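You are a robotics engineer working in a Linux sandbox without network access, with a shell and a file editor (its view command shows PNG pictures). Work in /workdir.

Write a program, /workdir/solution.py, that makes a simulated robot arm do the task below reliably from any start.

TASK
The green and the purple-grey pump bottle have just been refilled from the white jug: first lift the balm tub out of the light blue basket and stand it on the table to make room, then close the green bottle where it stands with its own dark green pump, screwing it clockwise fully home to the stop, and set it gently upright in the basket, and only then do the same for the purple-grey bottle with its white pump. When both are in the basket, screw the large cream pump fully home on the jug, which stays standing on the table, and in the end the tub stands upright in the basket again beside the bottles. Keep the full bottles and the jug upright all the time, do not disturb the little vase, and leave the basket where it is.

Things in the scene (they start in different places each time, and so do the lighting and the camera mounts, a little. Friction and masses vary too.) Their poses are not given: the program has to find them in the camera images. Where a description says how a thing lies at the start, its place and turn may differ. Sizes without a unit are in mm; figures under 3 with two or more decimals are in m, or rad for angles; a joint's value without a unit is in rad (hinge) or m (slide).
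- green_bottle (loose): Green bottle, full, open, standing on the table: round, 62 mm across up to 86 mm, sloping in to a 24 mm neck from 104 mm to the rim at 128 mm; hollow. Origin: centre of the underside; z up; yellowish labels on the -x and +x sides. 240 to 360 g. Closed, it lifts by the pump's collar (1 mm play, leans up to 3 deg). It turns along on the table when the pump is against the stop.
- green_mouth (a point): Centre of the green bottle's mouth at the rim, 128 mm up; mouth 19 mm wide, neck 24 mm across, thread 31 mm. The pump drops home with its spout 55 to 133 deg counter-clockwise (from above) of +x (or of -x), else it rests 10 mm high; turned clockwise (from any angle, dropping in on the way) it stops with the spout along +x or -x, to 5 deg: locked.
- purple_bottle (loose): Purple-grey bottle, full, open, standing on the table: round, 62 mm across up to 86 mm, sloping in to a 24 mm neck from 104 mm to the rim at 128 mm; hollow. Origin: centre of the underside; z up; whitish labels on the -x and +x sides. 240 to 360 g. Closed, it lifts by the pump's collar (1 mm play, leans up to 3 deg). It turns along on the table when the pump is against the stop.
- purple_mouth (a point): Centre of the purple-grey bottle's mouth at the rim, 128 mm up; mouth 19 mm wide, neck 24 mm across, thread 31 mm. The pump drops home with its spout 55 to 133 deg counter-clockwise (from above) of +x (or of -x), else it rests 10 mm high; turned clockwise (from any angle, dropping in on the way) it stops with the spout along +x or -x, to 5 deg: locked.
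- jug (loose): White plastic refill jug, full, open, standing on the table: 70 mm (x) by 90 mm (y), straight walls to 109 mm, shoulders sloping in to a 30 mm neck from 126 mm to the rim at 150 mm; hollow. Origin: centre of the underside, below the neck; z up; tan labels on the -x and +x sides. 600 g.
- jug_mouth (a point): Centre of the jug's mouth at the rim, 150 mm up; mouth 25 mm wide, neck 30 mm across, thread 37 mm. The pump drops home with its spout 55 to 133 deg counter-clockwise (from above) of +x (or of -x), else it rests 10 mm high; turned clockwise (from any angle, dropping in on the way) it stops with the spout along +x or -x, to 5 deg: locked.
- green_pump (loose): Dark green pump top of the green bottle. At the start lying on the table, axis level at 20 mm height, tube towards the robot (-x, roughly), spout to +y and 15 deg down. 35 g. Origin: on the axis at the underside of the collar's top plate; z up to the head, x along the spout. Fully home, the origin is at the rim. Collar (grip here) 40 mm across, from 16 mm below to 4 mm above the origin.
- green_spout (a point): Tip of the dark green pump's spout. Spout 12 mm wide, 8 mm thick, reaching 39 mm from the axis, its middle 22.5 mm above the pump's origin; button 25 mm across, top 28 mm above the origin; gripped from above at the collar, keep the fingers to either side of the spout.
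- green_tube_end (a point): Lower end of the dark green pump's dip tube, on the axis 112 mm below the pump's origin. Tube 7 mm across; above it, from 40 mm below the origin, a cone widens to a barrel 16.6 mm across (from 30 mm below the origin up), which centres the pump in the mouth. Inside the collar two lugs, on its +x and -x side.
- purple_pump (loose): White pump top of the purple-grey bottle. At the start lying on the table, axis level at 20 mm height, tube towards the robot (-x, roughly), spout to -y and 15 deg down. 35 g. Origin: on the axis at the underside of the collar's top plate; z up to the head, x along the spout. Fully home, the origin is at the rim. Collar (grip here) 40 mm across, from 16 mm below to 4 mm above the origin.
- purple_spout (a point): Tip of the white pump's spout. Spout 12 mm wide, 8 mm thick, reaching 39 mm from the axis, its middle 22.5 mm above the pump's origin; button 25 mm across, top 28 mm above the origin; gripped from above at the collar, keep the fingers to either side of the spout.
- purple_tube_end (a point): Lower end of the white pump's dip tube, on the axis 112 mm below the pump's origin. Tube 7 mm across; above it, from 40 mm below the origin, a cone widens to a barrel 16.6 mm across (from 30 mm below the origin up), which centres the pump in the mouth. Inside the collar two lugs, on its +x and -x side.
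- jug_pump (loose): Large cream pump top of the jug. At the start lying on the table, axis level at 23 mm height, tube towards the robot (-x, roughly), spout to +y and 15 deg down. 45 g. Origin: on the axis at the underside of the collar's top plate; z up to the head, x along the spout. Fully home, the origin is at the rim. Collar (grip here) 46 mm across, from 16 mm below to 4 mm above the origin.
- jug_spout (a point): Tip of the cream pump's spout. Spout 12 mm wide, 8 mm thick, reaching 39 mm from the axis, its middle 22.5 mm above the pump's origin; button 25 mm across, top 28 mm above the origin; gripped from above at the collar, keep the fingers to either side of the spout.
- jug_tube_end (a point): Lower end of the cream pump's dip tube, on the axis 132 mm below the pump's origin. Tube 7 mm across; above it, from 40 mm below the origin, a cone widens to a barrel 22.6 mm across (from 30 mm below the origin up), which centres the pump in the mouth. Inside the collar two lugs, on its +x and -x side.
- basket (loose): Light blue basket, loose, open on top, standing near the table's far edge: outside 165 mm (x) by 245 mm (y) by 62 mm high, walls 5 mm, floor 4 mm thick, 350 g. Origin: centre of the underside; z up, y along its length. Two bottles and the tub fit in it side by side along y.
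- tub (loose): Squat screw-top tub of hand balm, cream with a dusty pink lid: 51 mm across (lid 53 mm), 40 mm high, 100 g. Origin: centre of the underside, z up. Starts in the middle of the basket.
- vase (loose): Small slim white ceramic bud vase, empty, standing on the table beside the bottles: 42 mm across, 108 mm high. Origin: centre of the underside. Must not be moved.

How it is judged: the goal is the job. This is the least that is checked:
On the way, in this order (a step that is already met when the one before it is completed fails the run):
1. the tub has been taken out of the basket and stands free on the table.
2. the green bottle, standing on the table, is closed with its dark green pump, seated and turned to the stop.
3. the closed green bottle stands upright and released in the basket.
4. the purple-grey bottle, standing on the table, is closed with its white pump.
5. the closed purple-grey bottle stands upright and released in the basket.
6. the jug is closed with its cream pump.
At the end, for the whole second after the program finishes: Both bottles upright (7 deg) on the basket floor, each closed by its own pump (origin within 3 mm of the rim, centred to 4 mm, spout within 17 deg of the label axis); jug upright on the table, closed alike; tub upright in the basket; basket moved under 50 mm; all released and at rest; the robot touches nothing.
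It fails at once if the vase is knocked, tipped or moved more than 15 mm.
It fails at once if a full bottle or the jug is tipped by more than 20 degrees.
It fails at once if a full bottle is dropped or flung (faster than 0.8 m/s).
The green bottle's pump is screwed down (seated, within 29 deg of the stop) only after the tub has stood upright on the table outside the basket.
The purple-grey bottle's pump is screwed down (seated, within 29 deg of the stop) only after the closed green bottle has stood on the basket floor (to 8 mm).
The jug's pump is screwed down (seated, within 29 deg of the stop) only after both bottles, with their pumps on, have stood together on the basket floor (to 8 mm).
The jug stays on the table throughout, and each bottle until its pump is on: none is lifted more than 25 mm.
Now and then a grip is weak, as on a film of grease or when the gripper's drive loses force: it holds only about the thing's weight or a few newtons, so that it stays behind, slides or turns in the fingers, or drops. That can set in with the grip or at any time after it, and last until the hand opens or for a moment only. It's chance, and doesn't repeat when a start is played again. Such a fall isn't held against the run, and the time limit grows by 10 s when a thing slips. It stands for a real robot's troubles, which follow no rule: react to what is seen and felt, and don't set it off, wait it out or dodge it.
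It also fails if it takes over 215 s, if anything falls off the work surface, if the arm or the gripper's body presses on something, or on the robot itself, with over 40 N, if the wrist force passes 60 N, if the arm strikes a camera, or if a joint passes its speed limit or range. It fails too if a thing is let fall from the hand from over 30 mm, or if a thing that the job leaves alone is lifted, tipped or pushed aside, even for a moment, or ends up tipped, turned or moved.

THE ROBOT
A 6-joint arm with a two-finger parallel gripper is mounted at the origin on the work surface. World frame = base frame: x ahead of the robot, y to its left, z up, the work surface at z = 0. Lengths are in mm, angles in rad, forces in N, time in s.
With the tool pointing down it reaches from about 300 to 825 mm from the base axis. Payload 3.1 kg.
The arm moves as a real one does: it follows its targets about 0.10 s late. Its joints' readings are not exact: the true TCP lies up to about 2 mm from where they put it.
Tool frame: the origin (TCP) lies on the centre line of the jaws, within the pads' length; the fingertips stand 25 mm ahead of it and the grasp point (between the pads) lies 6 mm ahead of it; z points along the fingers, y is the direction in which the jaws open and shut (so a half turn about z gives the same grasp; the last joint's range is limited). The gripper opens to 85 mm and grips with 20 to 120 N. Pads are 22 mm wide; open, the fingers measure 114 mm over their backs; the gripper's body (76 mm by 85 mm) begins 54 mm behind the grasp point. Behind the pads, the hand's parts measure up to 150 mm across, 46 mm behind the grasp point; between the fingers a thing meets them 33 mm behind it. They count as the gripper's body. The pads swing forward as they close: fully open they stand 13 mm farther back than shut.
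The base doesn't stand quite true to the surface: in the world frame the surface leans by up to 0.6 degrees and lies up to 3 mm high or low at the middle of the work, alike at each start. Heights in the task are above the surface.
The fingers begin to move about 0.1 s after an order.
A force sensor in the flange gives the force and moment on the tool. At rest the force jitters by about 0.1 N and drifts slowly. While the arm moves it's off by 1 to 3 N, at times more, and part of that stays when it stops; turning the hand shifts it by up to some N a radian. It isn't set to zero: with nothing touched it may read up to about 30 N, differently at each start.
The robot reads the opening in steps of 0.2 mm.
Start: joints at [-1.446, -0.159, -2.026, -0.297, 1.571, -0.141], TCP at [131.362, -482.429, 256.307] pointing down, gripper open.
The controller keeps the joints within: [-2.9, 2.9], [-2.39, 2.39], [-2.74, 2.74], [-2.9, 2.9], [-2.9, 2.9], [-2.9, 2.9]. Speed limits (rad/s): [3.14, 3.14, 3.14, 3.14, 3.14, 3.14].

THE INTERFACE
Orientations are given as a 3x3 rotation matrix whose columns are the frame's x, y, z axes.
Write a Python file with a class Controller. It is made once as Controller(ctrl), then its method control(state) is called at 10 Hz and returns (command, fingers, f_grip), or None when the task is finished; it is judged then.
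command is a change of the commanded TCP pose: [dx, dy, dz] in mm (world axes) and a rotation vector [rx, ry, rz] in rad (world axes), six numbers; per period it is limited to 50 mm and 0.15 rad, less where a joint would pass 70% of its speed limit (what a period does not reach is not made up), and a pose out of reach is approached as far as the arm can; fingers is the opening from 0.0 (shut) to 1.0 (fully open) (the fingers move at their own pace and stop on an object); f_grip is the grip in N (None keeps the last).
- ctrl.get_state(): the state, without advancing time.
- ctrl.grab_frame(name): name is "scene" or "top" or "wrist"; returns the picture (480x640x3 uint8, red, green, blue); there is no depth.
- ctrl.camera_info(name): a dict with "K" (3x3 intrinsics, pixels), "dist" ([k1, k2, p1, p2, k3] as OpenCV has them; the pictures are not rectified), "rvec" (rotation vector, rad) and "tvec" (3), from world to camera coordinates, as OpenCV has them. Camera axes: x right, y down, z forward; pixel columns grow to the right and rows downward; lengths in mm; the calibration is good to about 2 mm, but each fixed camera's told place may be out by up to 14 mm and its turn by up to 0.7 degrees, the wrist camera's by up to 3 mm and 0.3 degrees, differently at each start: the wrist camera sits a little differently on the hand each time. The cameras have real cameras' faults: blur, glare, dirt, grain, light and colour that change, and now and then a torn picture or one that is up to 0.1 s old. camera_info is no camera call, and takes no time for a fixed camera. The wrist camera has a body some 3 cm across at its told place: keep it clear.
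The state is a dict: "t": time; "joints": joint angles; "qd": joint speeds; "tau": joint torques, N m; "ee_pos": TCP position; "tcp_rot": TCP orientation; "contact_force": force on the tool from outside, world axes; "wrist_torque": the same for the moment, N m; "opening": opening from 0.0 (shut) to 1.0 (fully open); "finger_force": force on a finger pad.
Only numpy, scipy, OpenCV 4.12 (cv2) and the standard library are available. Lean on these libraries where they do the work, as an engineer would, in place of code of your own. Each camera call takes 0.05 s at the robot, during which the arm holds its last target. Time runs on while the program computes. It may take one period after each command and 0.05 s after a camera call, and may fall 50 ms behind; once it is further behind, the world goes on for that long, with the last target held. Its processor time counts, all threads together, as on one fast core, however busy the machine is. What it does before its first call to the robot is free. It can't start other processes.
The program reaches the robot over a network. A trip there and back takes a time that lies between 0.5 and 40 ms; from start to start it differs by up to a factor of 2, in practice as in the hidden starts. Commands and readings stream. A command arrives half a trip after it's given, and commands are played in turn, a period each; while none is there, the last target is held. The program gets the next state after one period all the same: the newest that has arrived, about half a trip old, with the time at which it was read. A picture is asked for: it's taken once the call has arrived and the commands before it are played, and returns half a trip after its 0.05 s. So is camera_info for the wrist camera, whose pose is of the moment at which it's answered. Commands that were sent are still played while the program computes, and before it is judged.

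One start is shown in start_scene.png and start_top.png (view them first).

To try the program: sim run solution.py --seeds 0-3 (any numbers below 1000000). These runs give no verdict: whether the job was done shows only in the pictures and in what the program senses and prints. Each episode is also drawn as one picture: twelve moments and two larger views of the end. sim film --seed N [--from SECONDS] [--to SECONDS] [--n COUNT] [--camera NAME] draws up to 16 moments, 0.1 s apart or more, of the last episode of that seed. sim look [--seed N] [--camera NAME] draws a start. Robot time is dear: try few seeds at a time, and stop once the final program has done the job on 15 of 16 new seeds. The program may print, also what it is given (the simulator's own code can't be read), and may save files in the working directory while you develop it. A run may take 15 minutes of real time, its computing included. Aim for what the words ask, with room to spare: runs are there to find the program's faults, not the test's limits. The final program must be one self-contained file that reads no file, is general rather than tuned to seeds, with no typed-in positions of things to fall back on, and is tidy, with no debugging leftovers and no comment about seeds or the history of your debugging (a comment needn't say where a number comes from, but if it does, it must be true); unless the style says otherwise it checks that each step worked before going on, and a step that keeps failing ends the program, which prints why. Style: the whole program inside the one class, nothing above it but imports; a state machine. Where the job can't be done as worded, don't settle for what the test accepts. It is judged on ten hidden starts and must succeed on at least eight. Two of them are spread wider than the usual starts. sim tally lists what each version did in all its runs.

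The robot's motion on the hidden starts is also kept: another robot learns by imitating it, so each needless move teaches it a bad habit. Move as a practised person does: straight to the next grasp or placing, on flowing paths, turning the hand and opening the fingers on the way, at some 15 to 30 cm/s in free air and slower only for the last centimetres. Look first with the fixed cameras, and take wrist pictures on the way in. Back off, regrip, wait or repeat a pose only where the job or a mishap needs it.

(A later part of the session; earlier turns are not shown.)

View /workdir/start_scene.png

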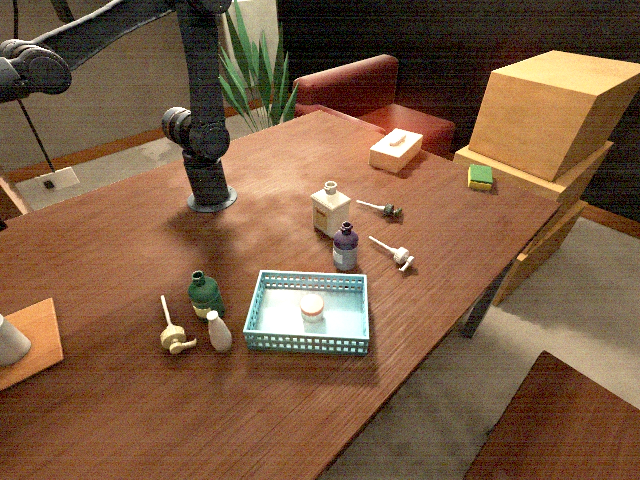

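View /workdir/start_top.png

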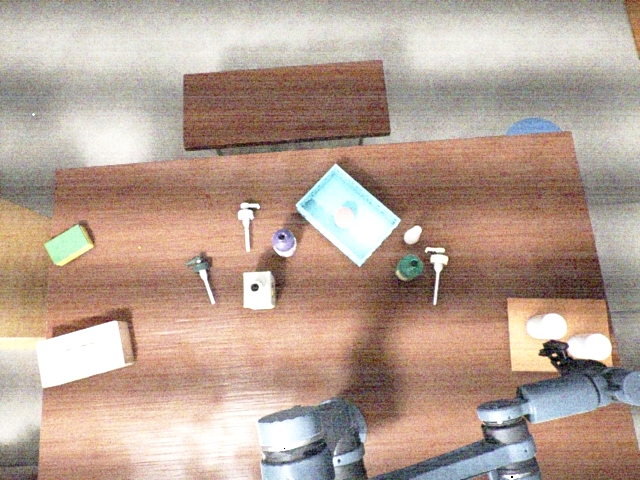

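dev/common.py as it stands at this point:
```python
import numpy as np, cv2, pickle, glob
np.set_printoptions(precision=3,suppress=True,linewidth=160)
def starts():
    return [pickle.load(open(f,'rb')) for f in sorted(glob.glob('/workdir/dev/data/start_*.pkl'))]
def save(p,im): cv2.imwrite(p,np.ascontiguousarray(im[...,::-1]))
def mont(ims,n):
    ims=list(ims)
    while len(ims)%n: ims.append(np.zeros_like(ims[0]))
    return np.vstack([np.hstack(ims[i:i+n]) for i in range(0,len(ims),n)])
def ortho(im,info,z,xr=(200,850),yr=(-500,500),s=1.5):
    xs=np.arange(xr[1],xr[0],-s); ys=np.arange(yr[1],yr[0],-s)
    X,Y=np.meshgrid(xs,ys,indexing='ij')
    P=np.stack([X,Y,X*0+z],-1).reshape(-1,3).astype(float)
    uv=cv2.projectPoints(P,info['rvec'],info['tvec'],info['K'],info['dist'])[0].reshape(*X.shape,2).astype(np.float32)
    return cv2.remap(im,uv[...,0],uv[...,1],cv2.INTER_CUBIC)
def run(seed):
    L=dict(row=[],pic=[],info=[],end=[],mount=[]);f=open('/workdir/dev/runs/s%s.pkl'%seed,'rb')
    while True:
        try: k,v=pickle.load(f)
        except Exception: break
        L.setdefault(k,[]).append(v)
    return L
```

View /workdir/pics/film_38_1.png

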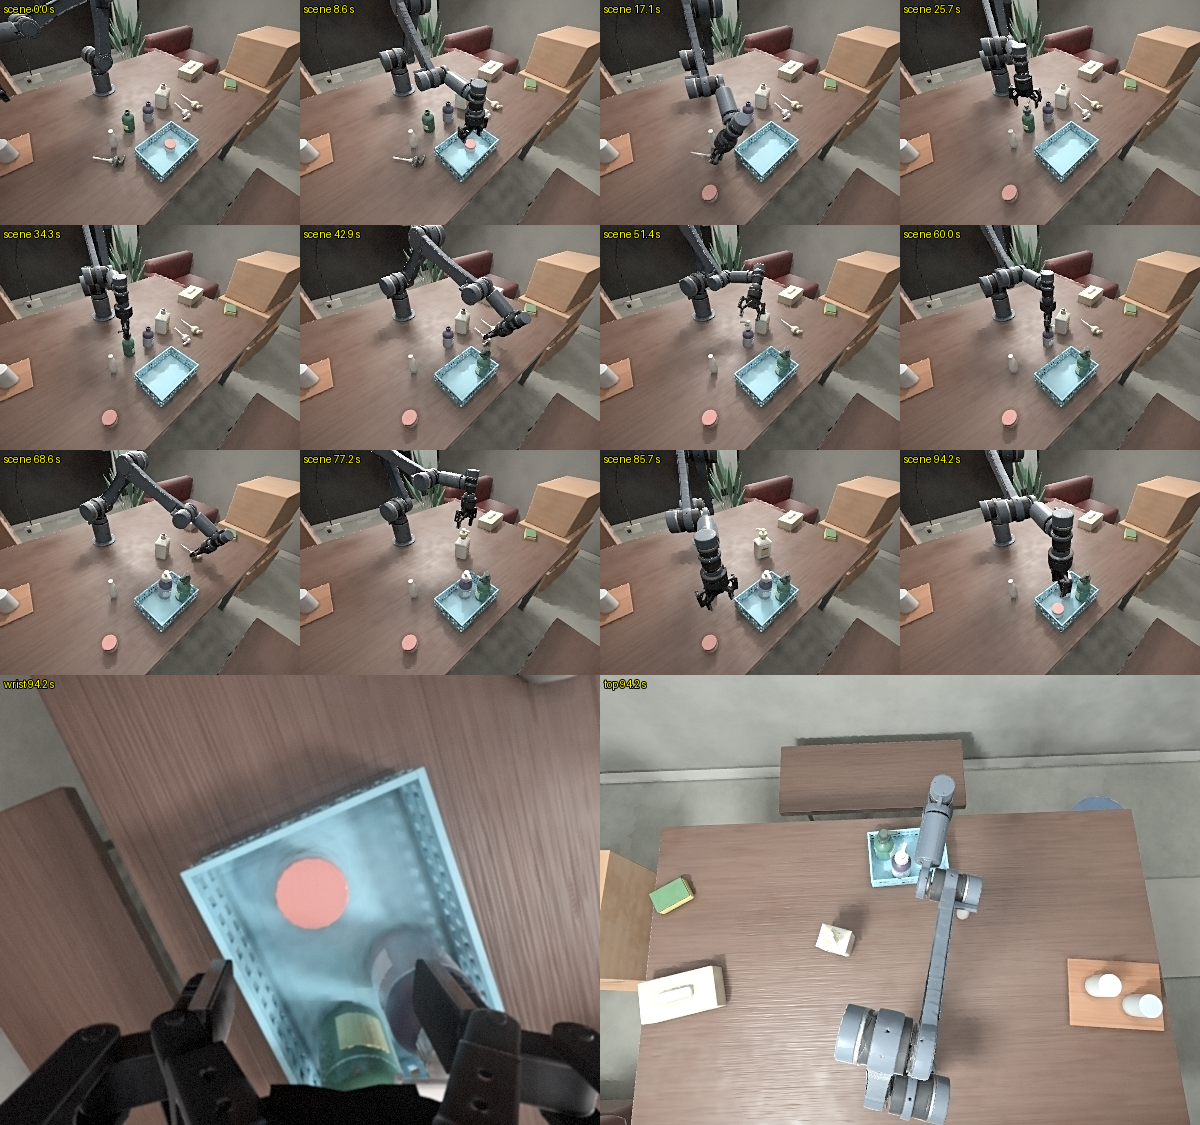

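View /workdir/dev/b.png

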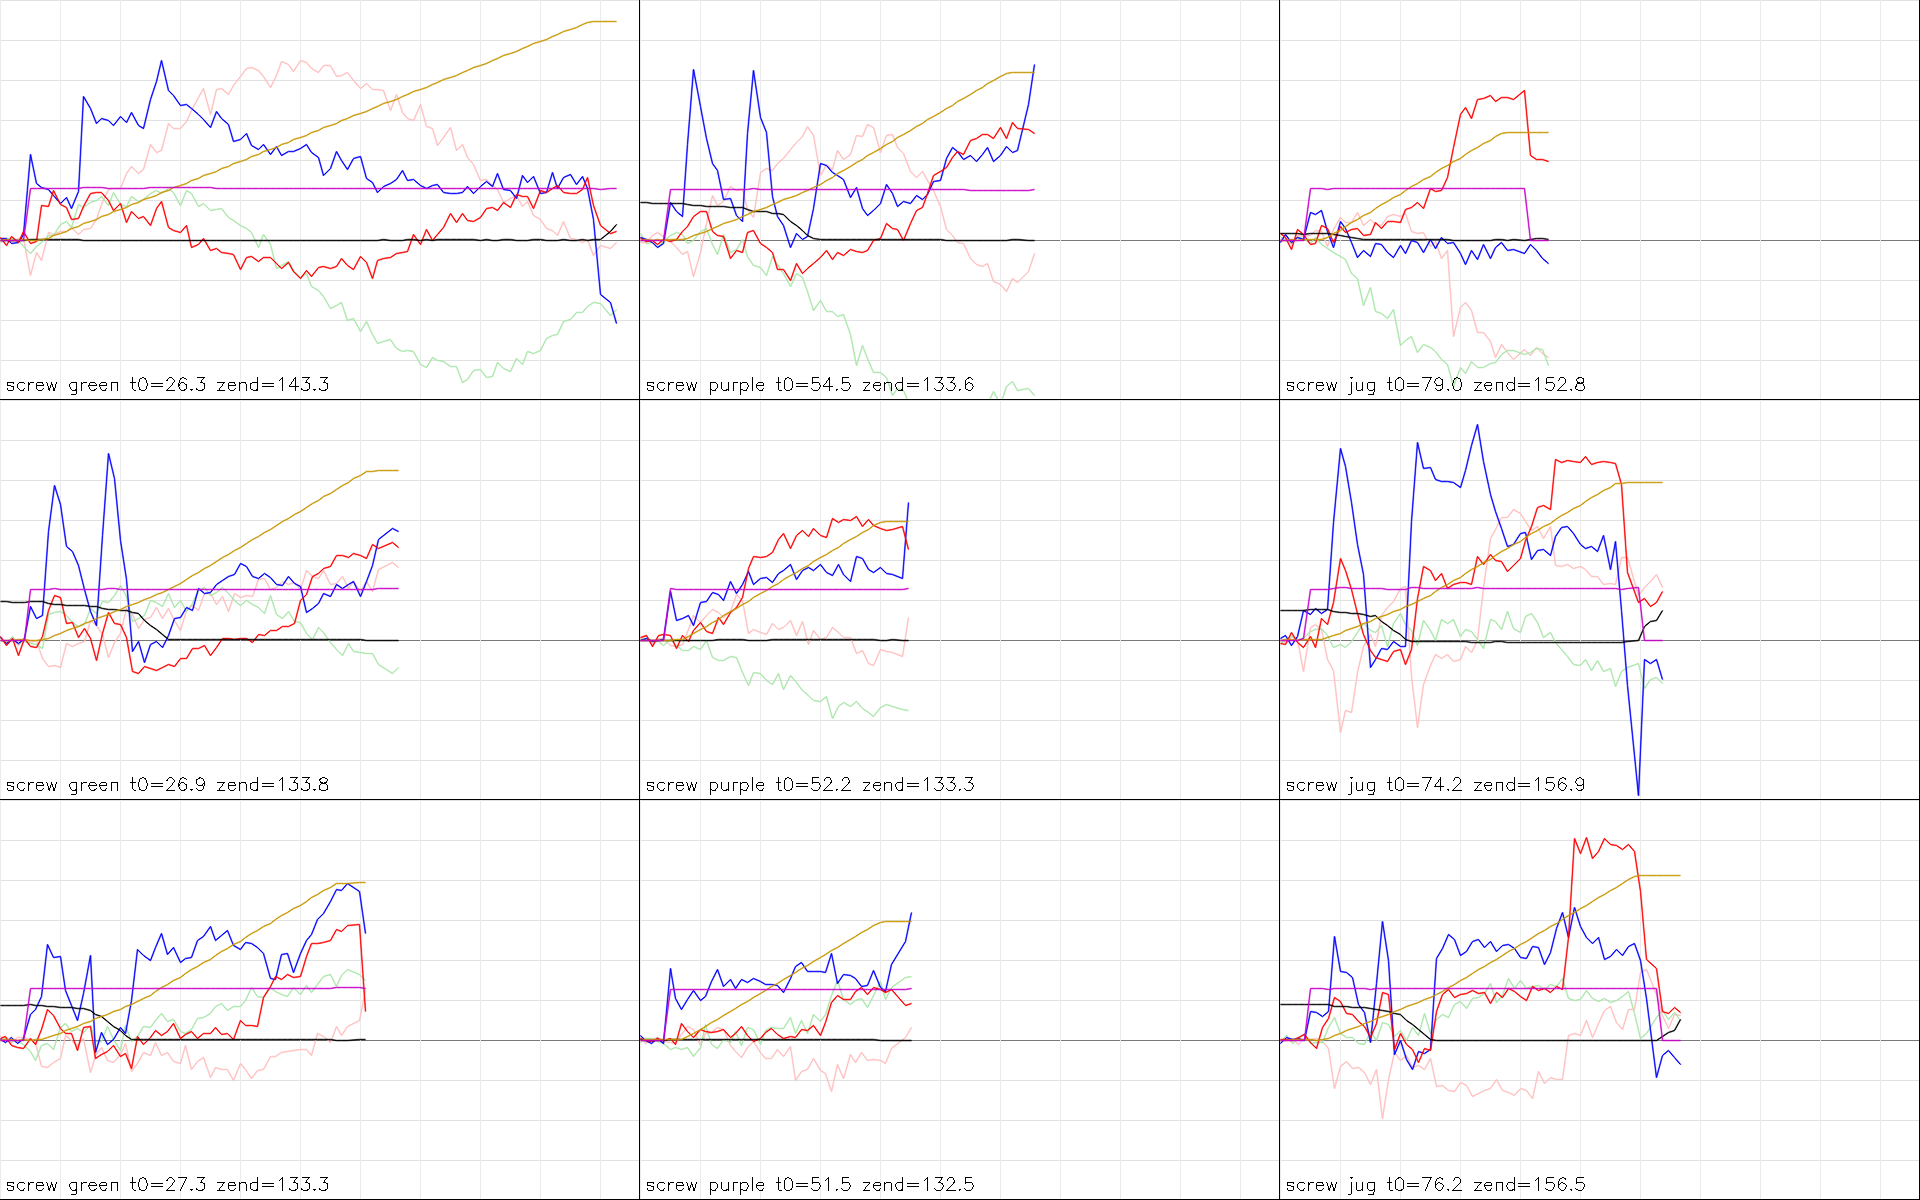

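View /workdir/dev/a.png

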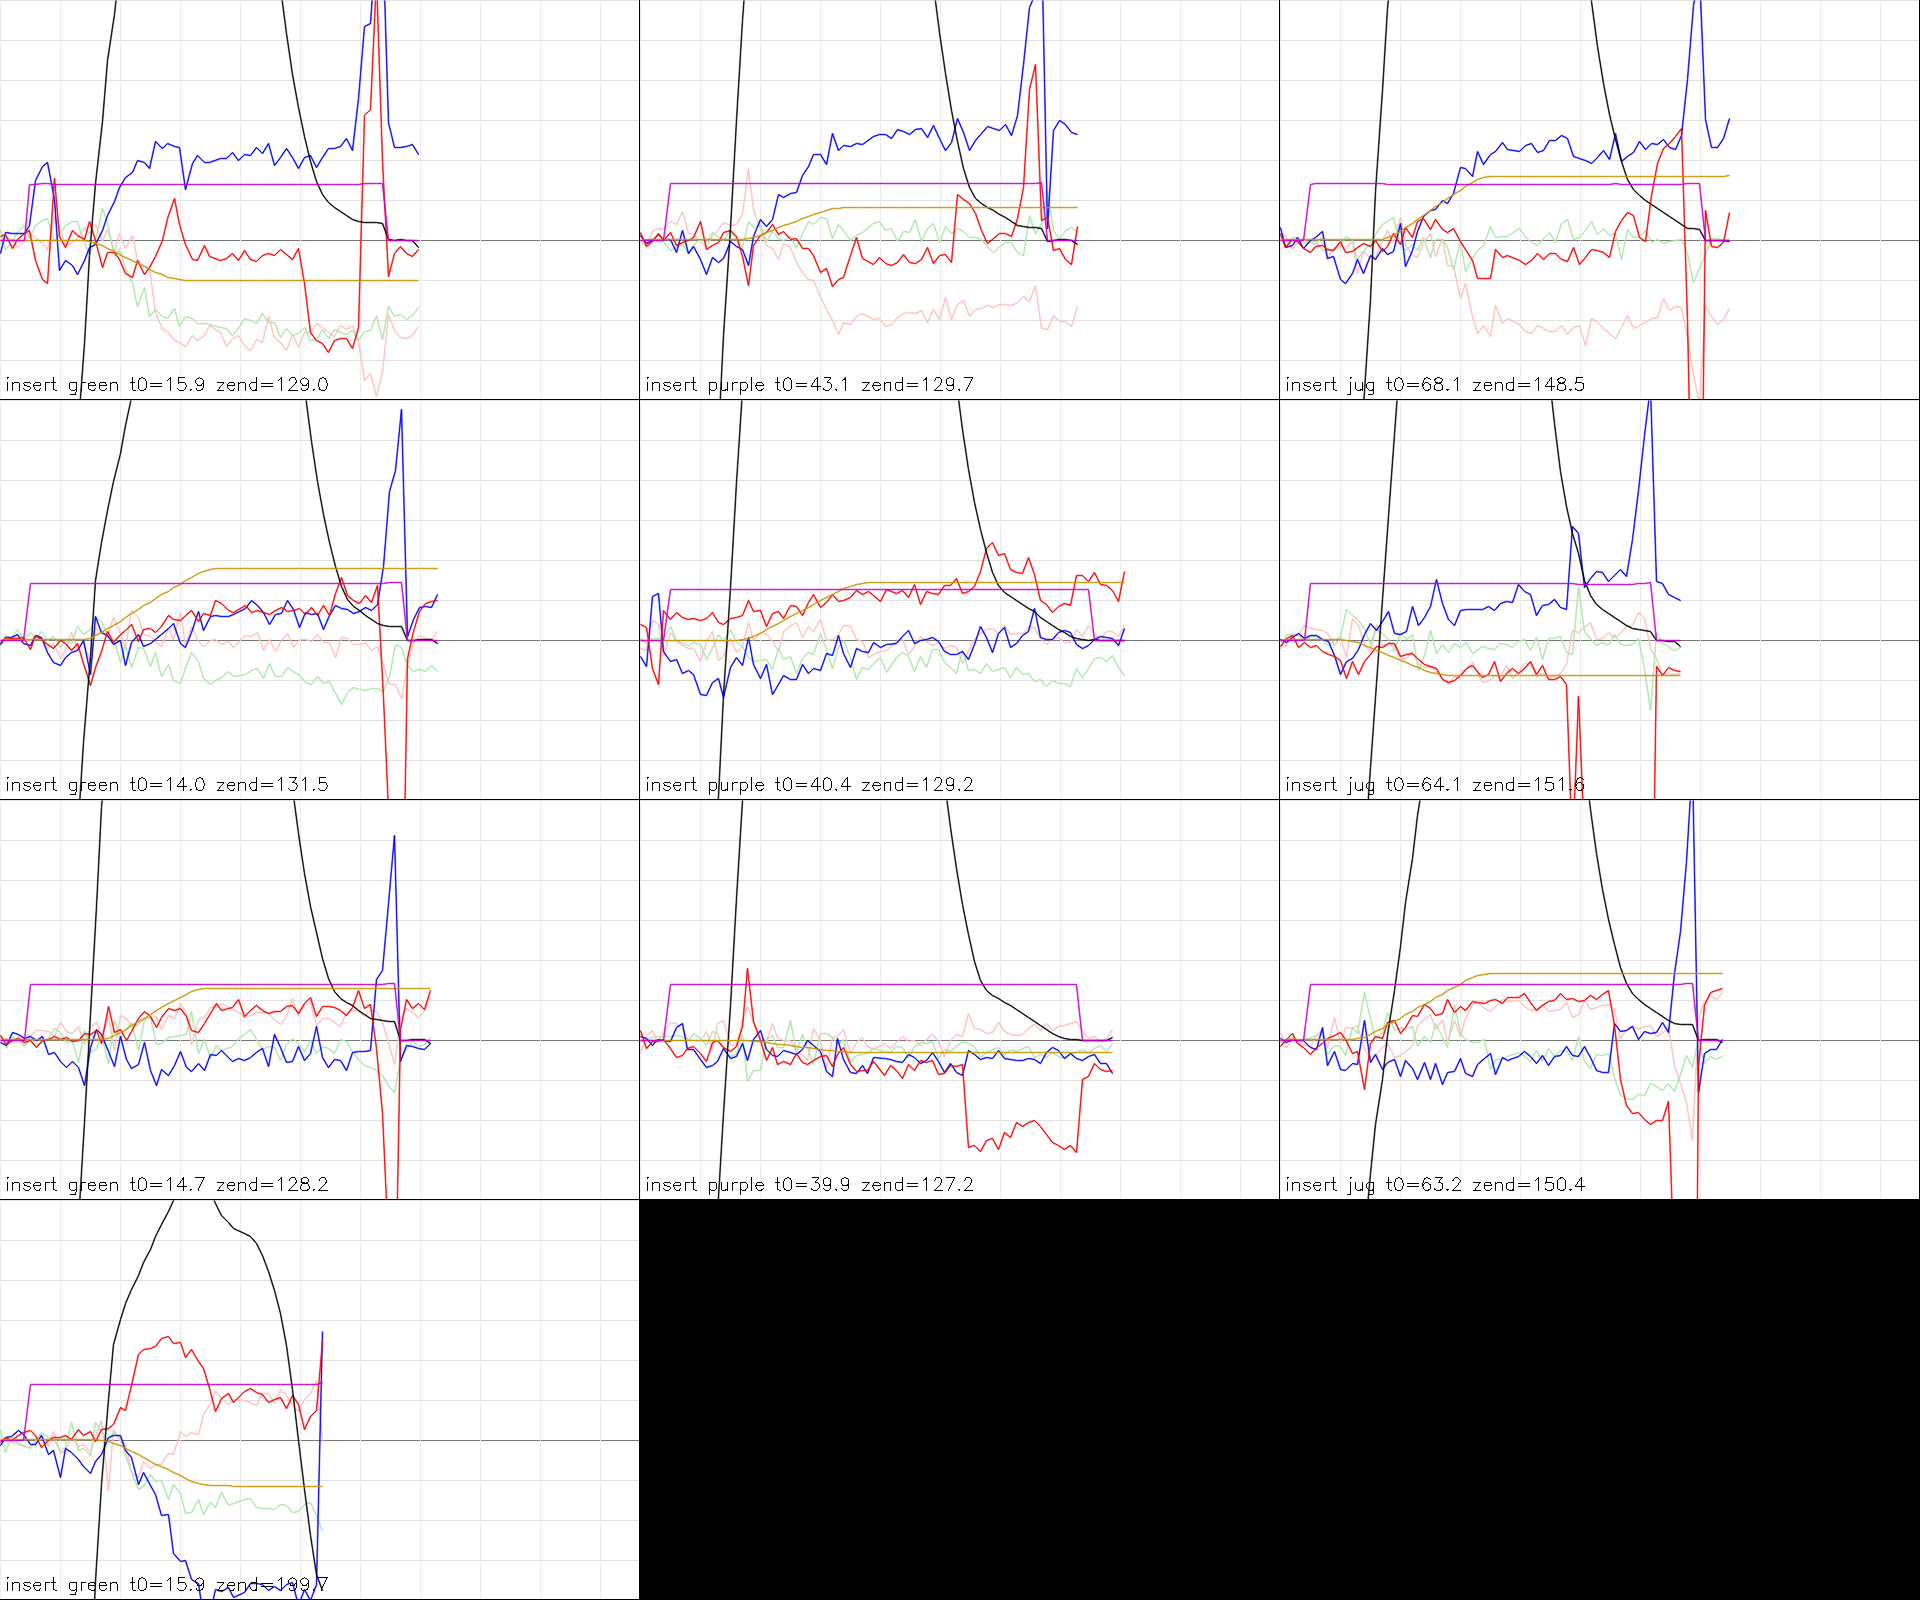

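```bash
cd /workdir/dev; cat > pics.py <<'E'
from common import *
import sys
states=sys.argv[1].split(',');T=[]
for s in sys.argv[2:]:
    for p in run(s)['pic']:
        if p['state'] in states and p['name']=='wrist':
            im=p['im'].copy();cv2.putText(im,'%s %s %s %.1f'%(s,p['state'],p['job'],p['st']['t']),(5,20),0,.7,(255,255,0),2);T.append(im)
save('a.png',mont(T,3))
E
python3 pics.py insert 1 2 3 0; cp a.png b.png; python3 pics.py regrip 1 2 3; cp a.png c.png; python3 pics.py screw 1 2 3
```

View /workdir/dev/b.png

View /workdir/dev/c.png

View /workdir/dev/a.png

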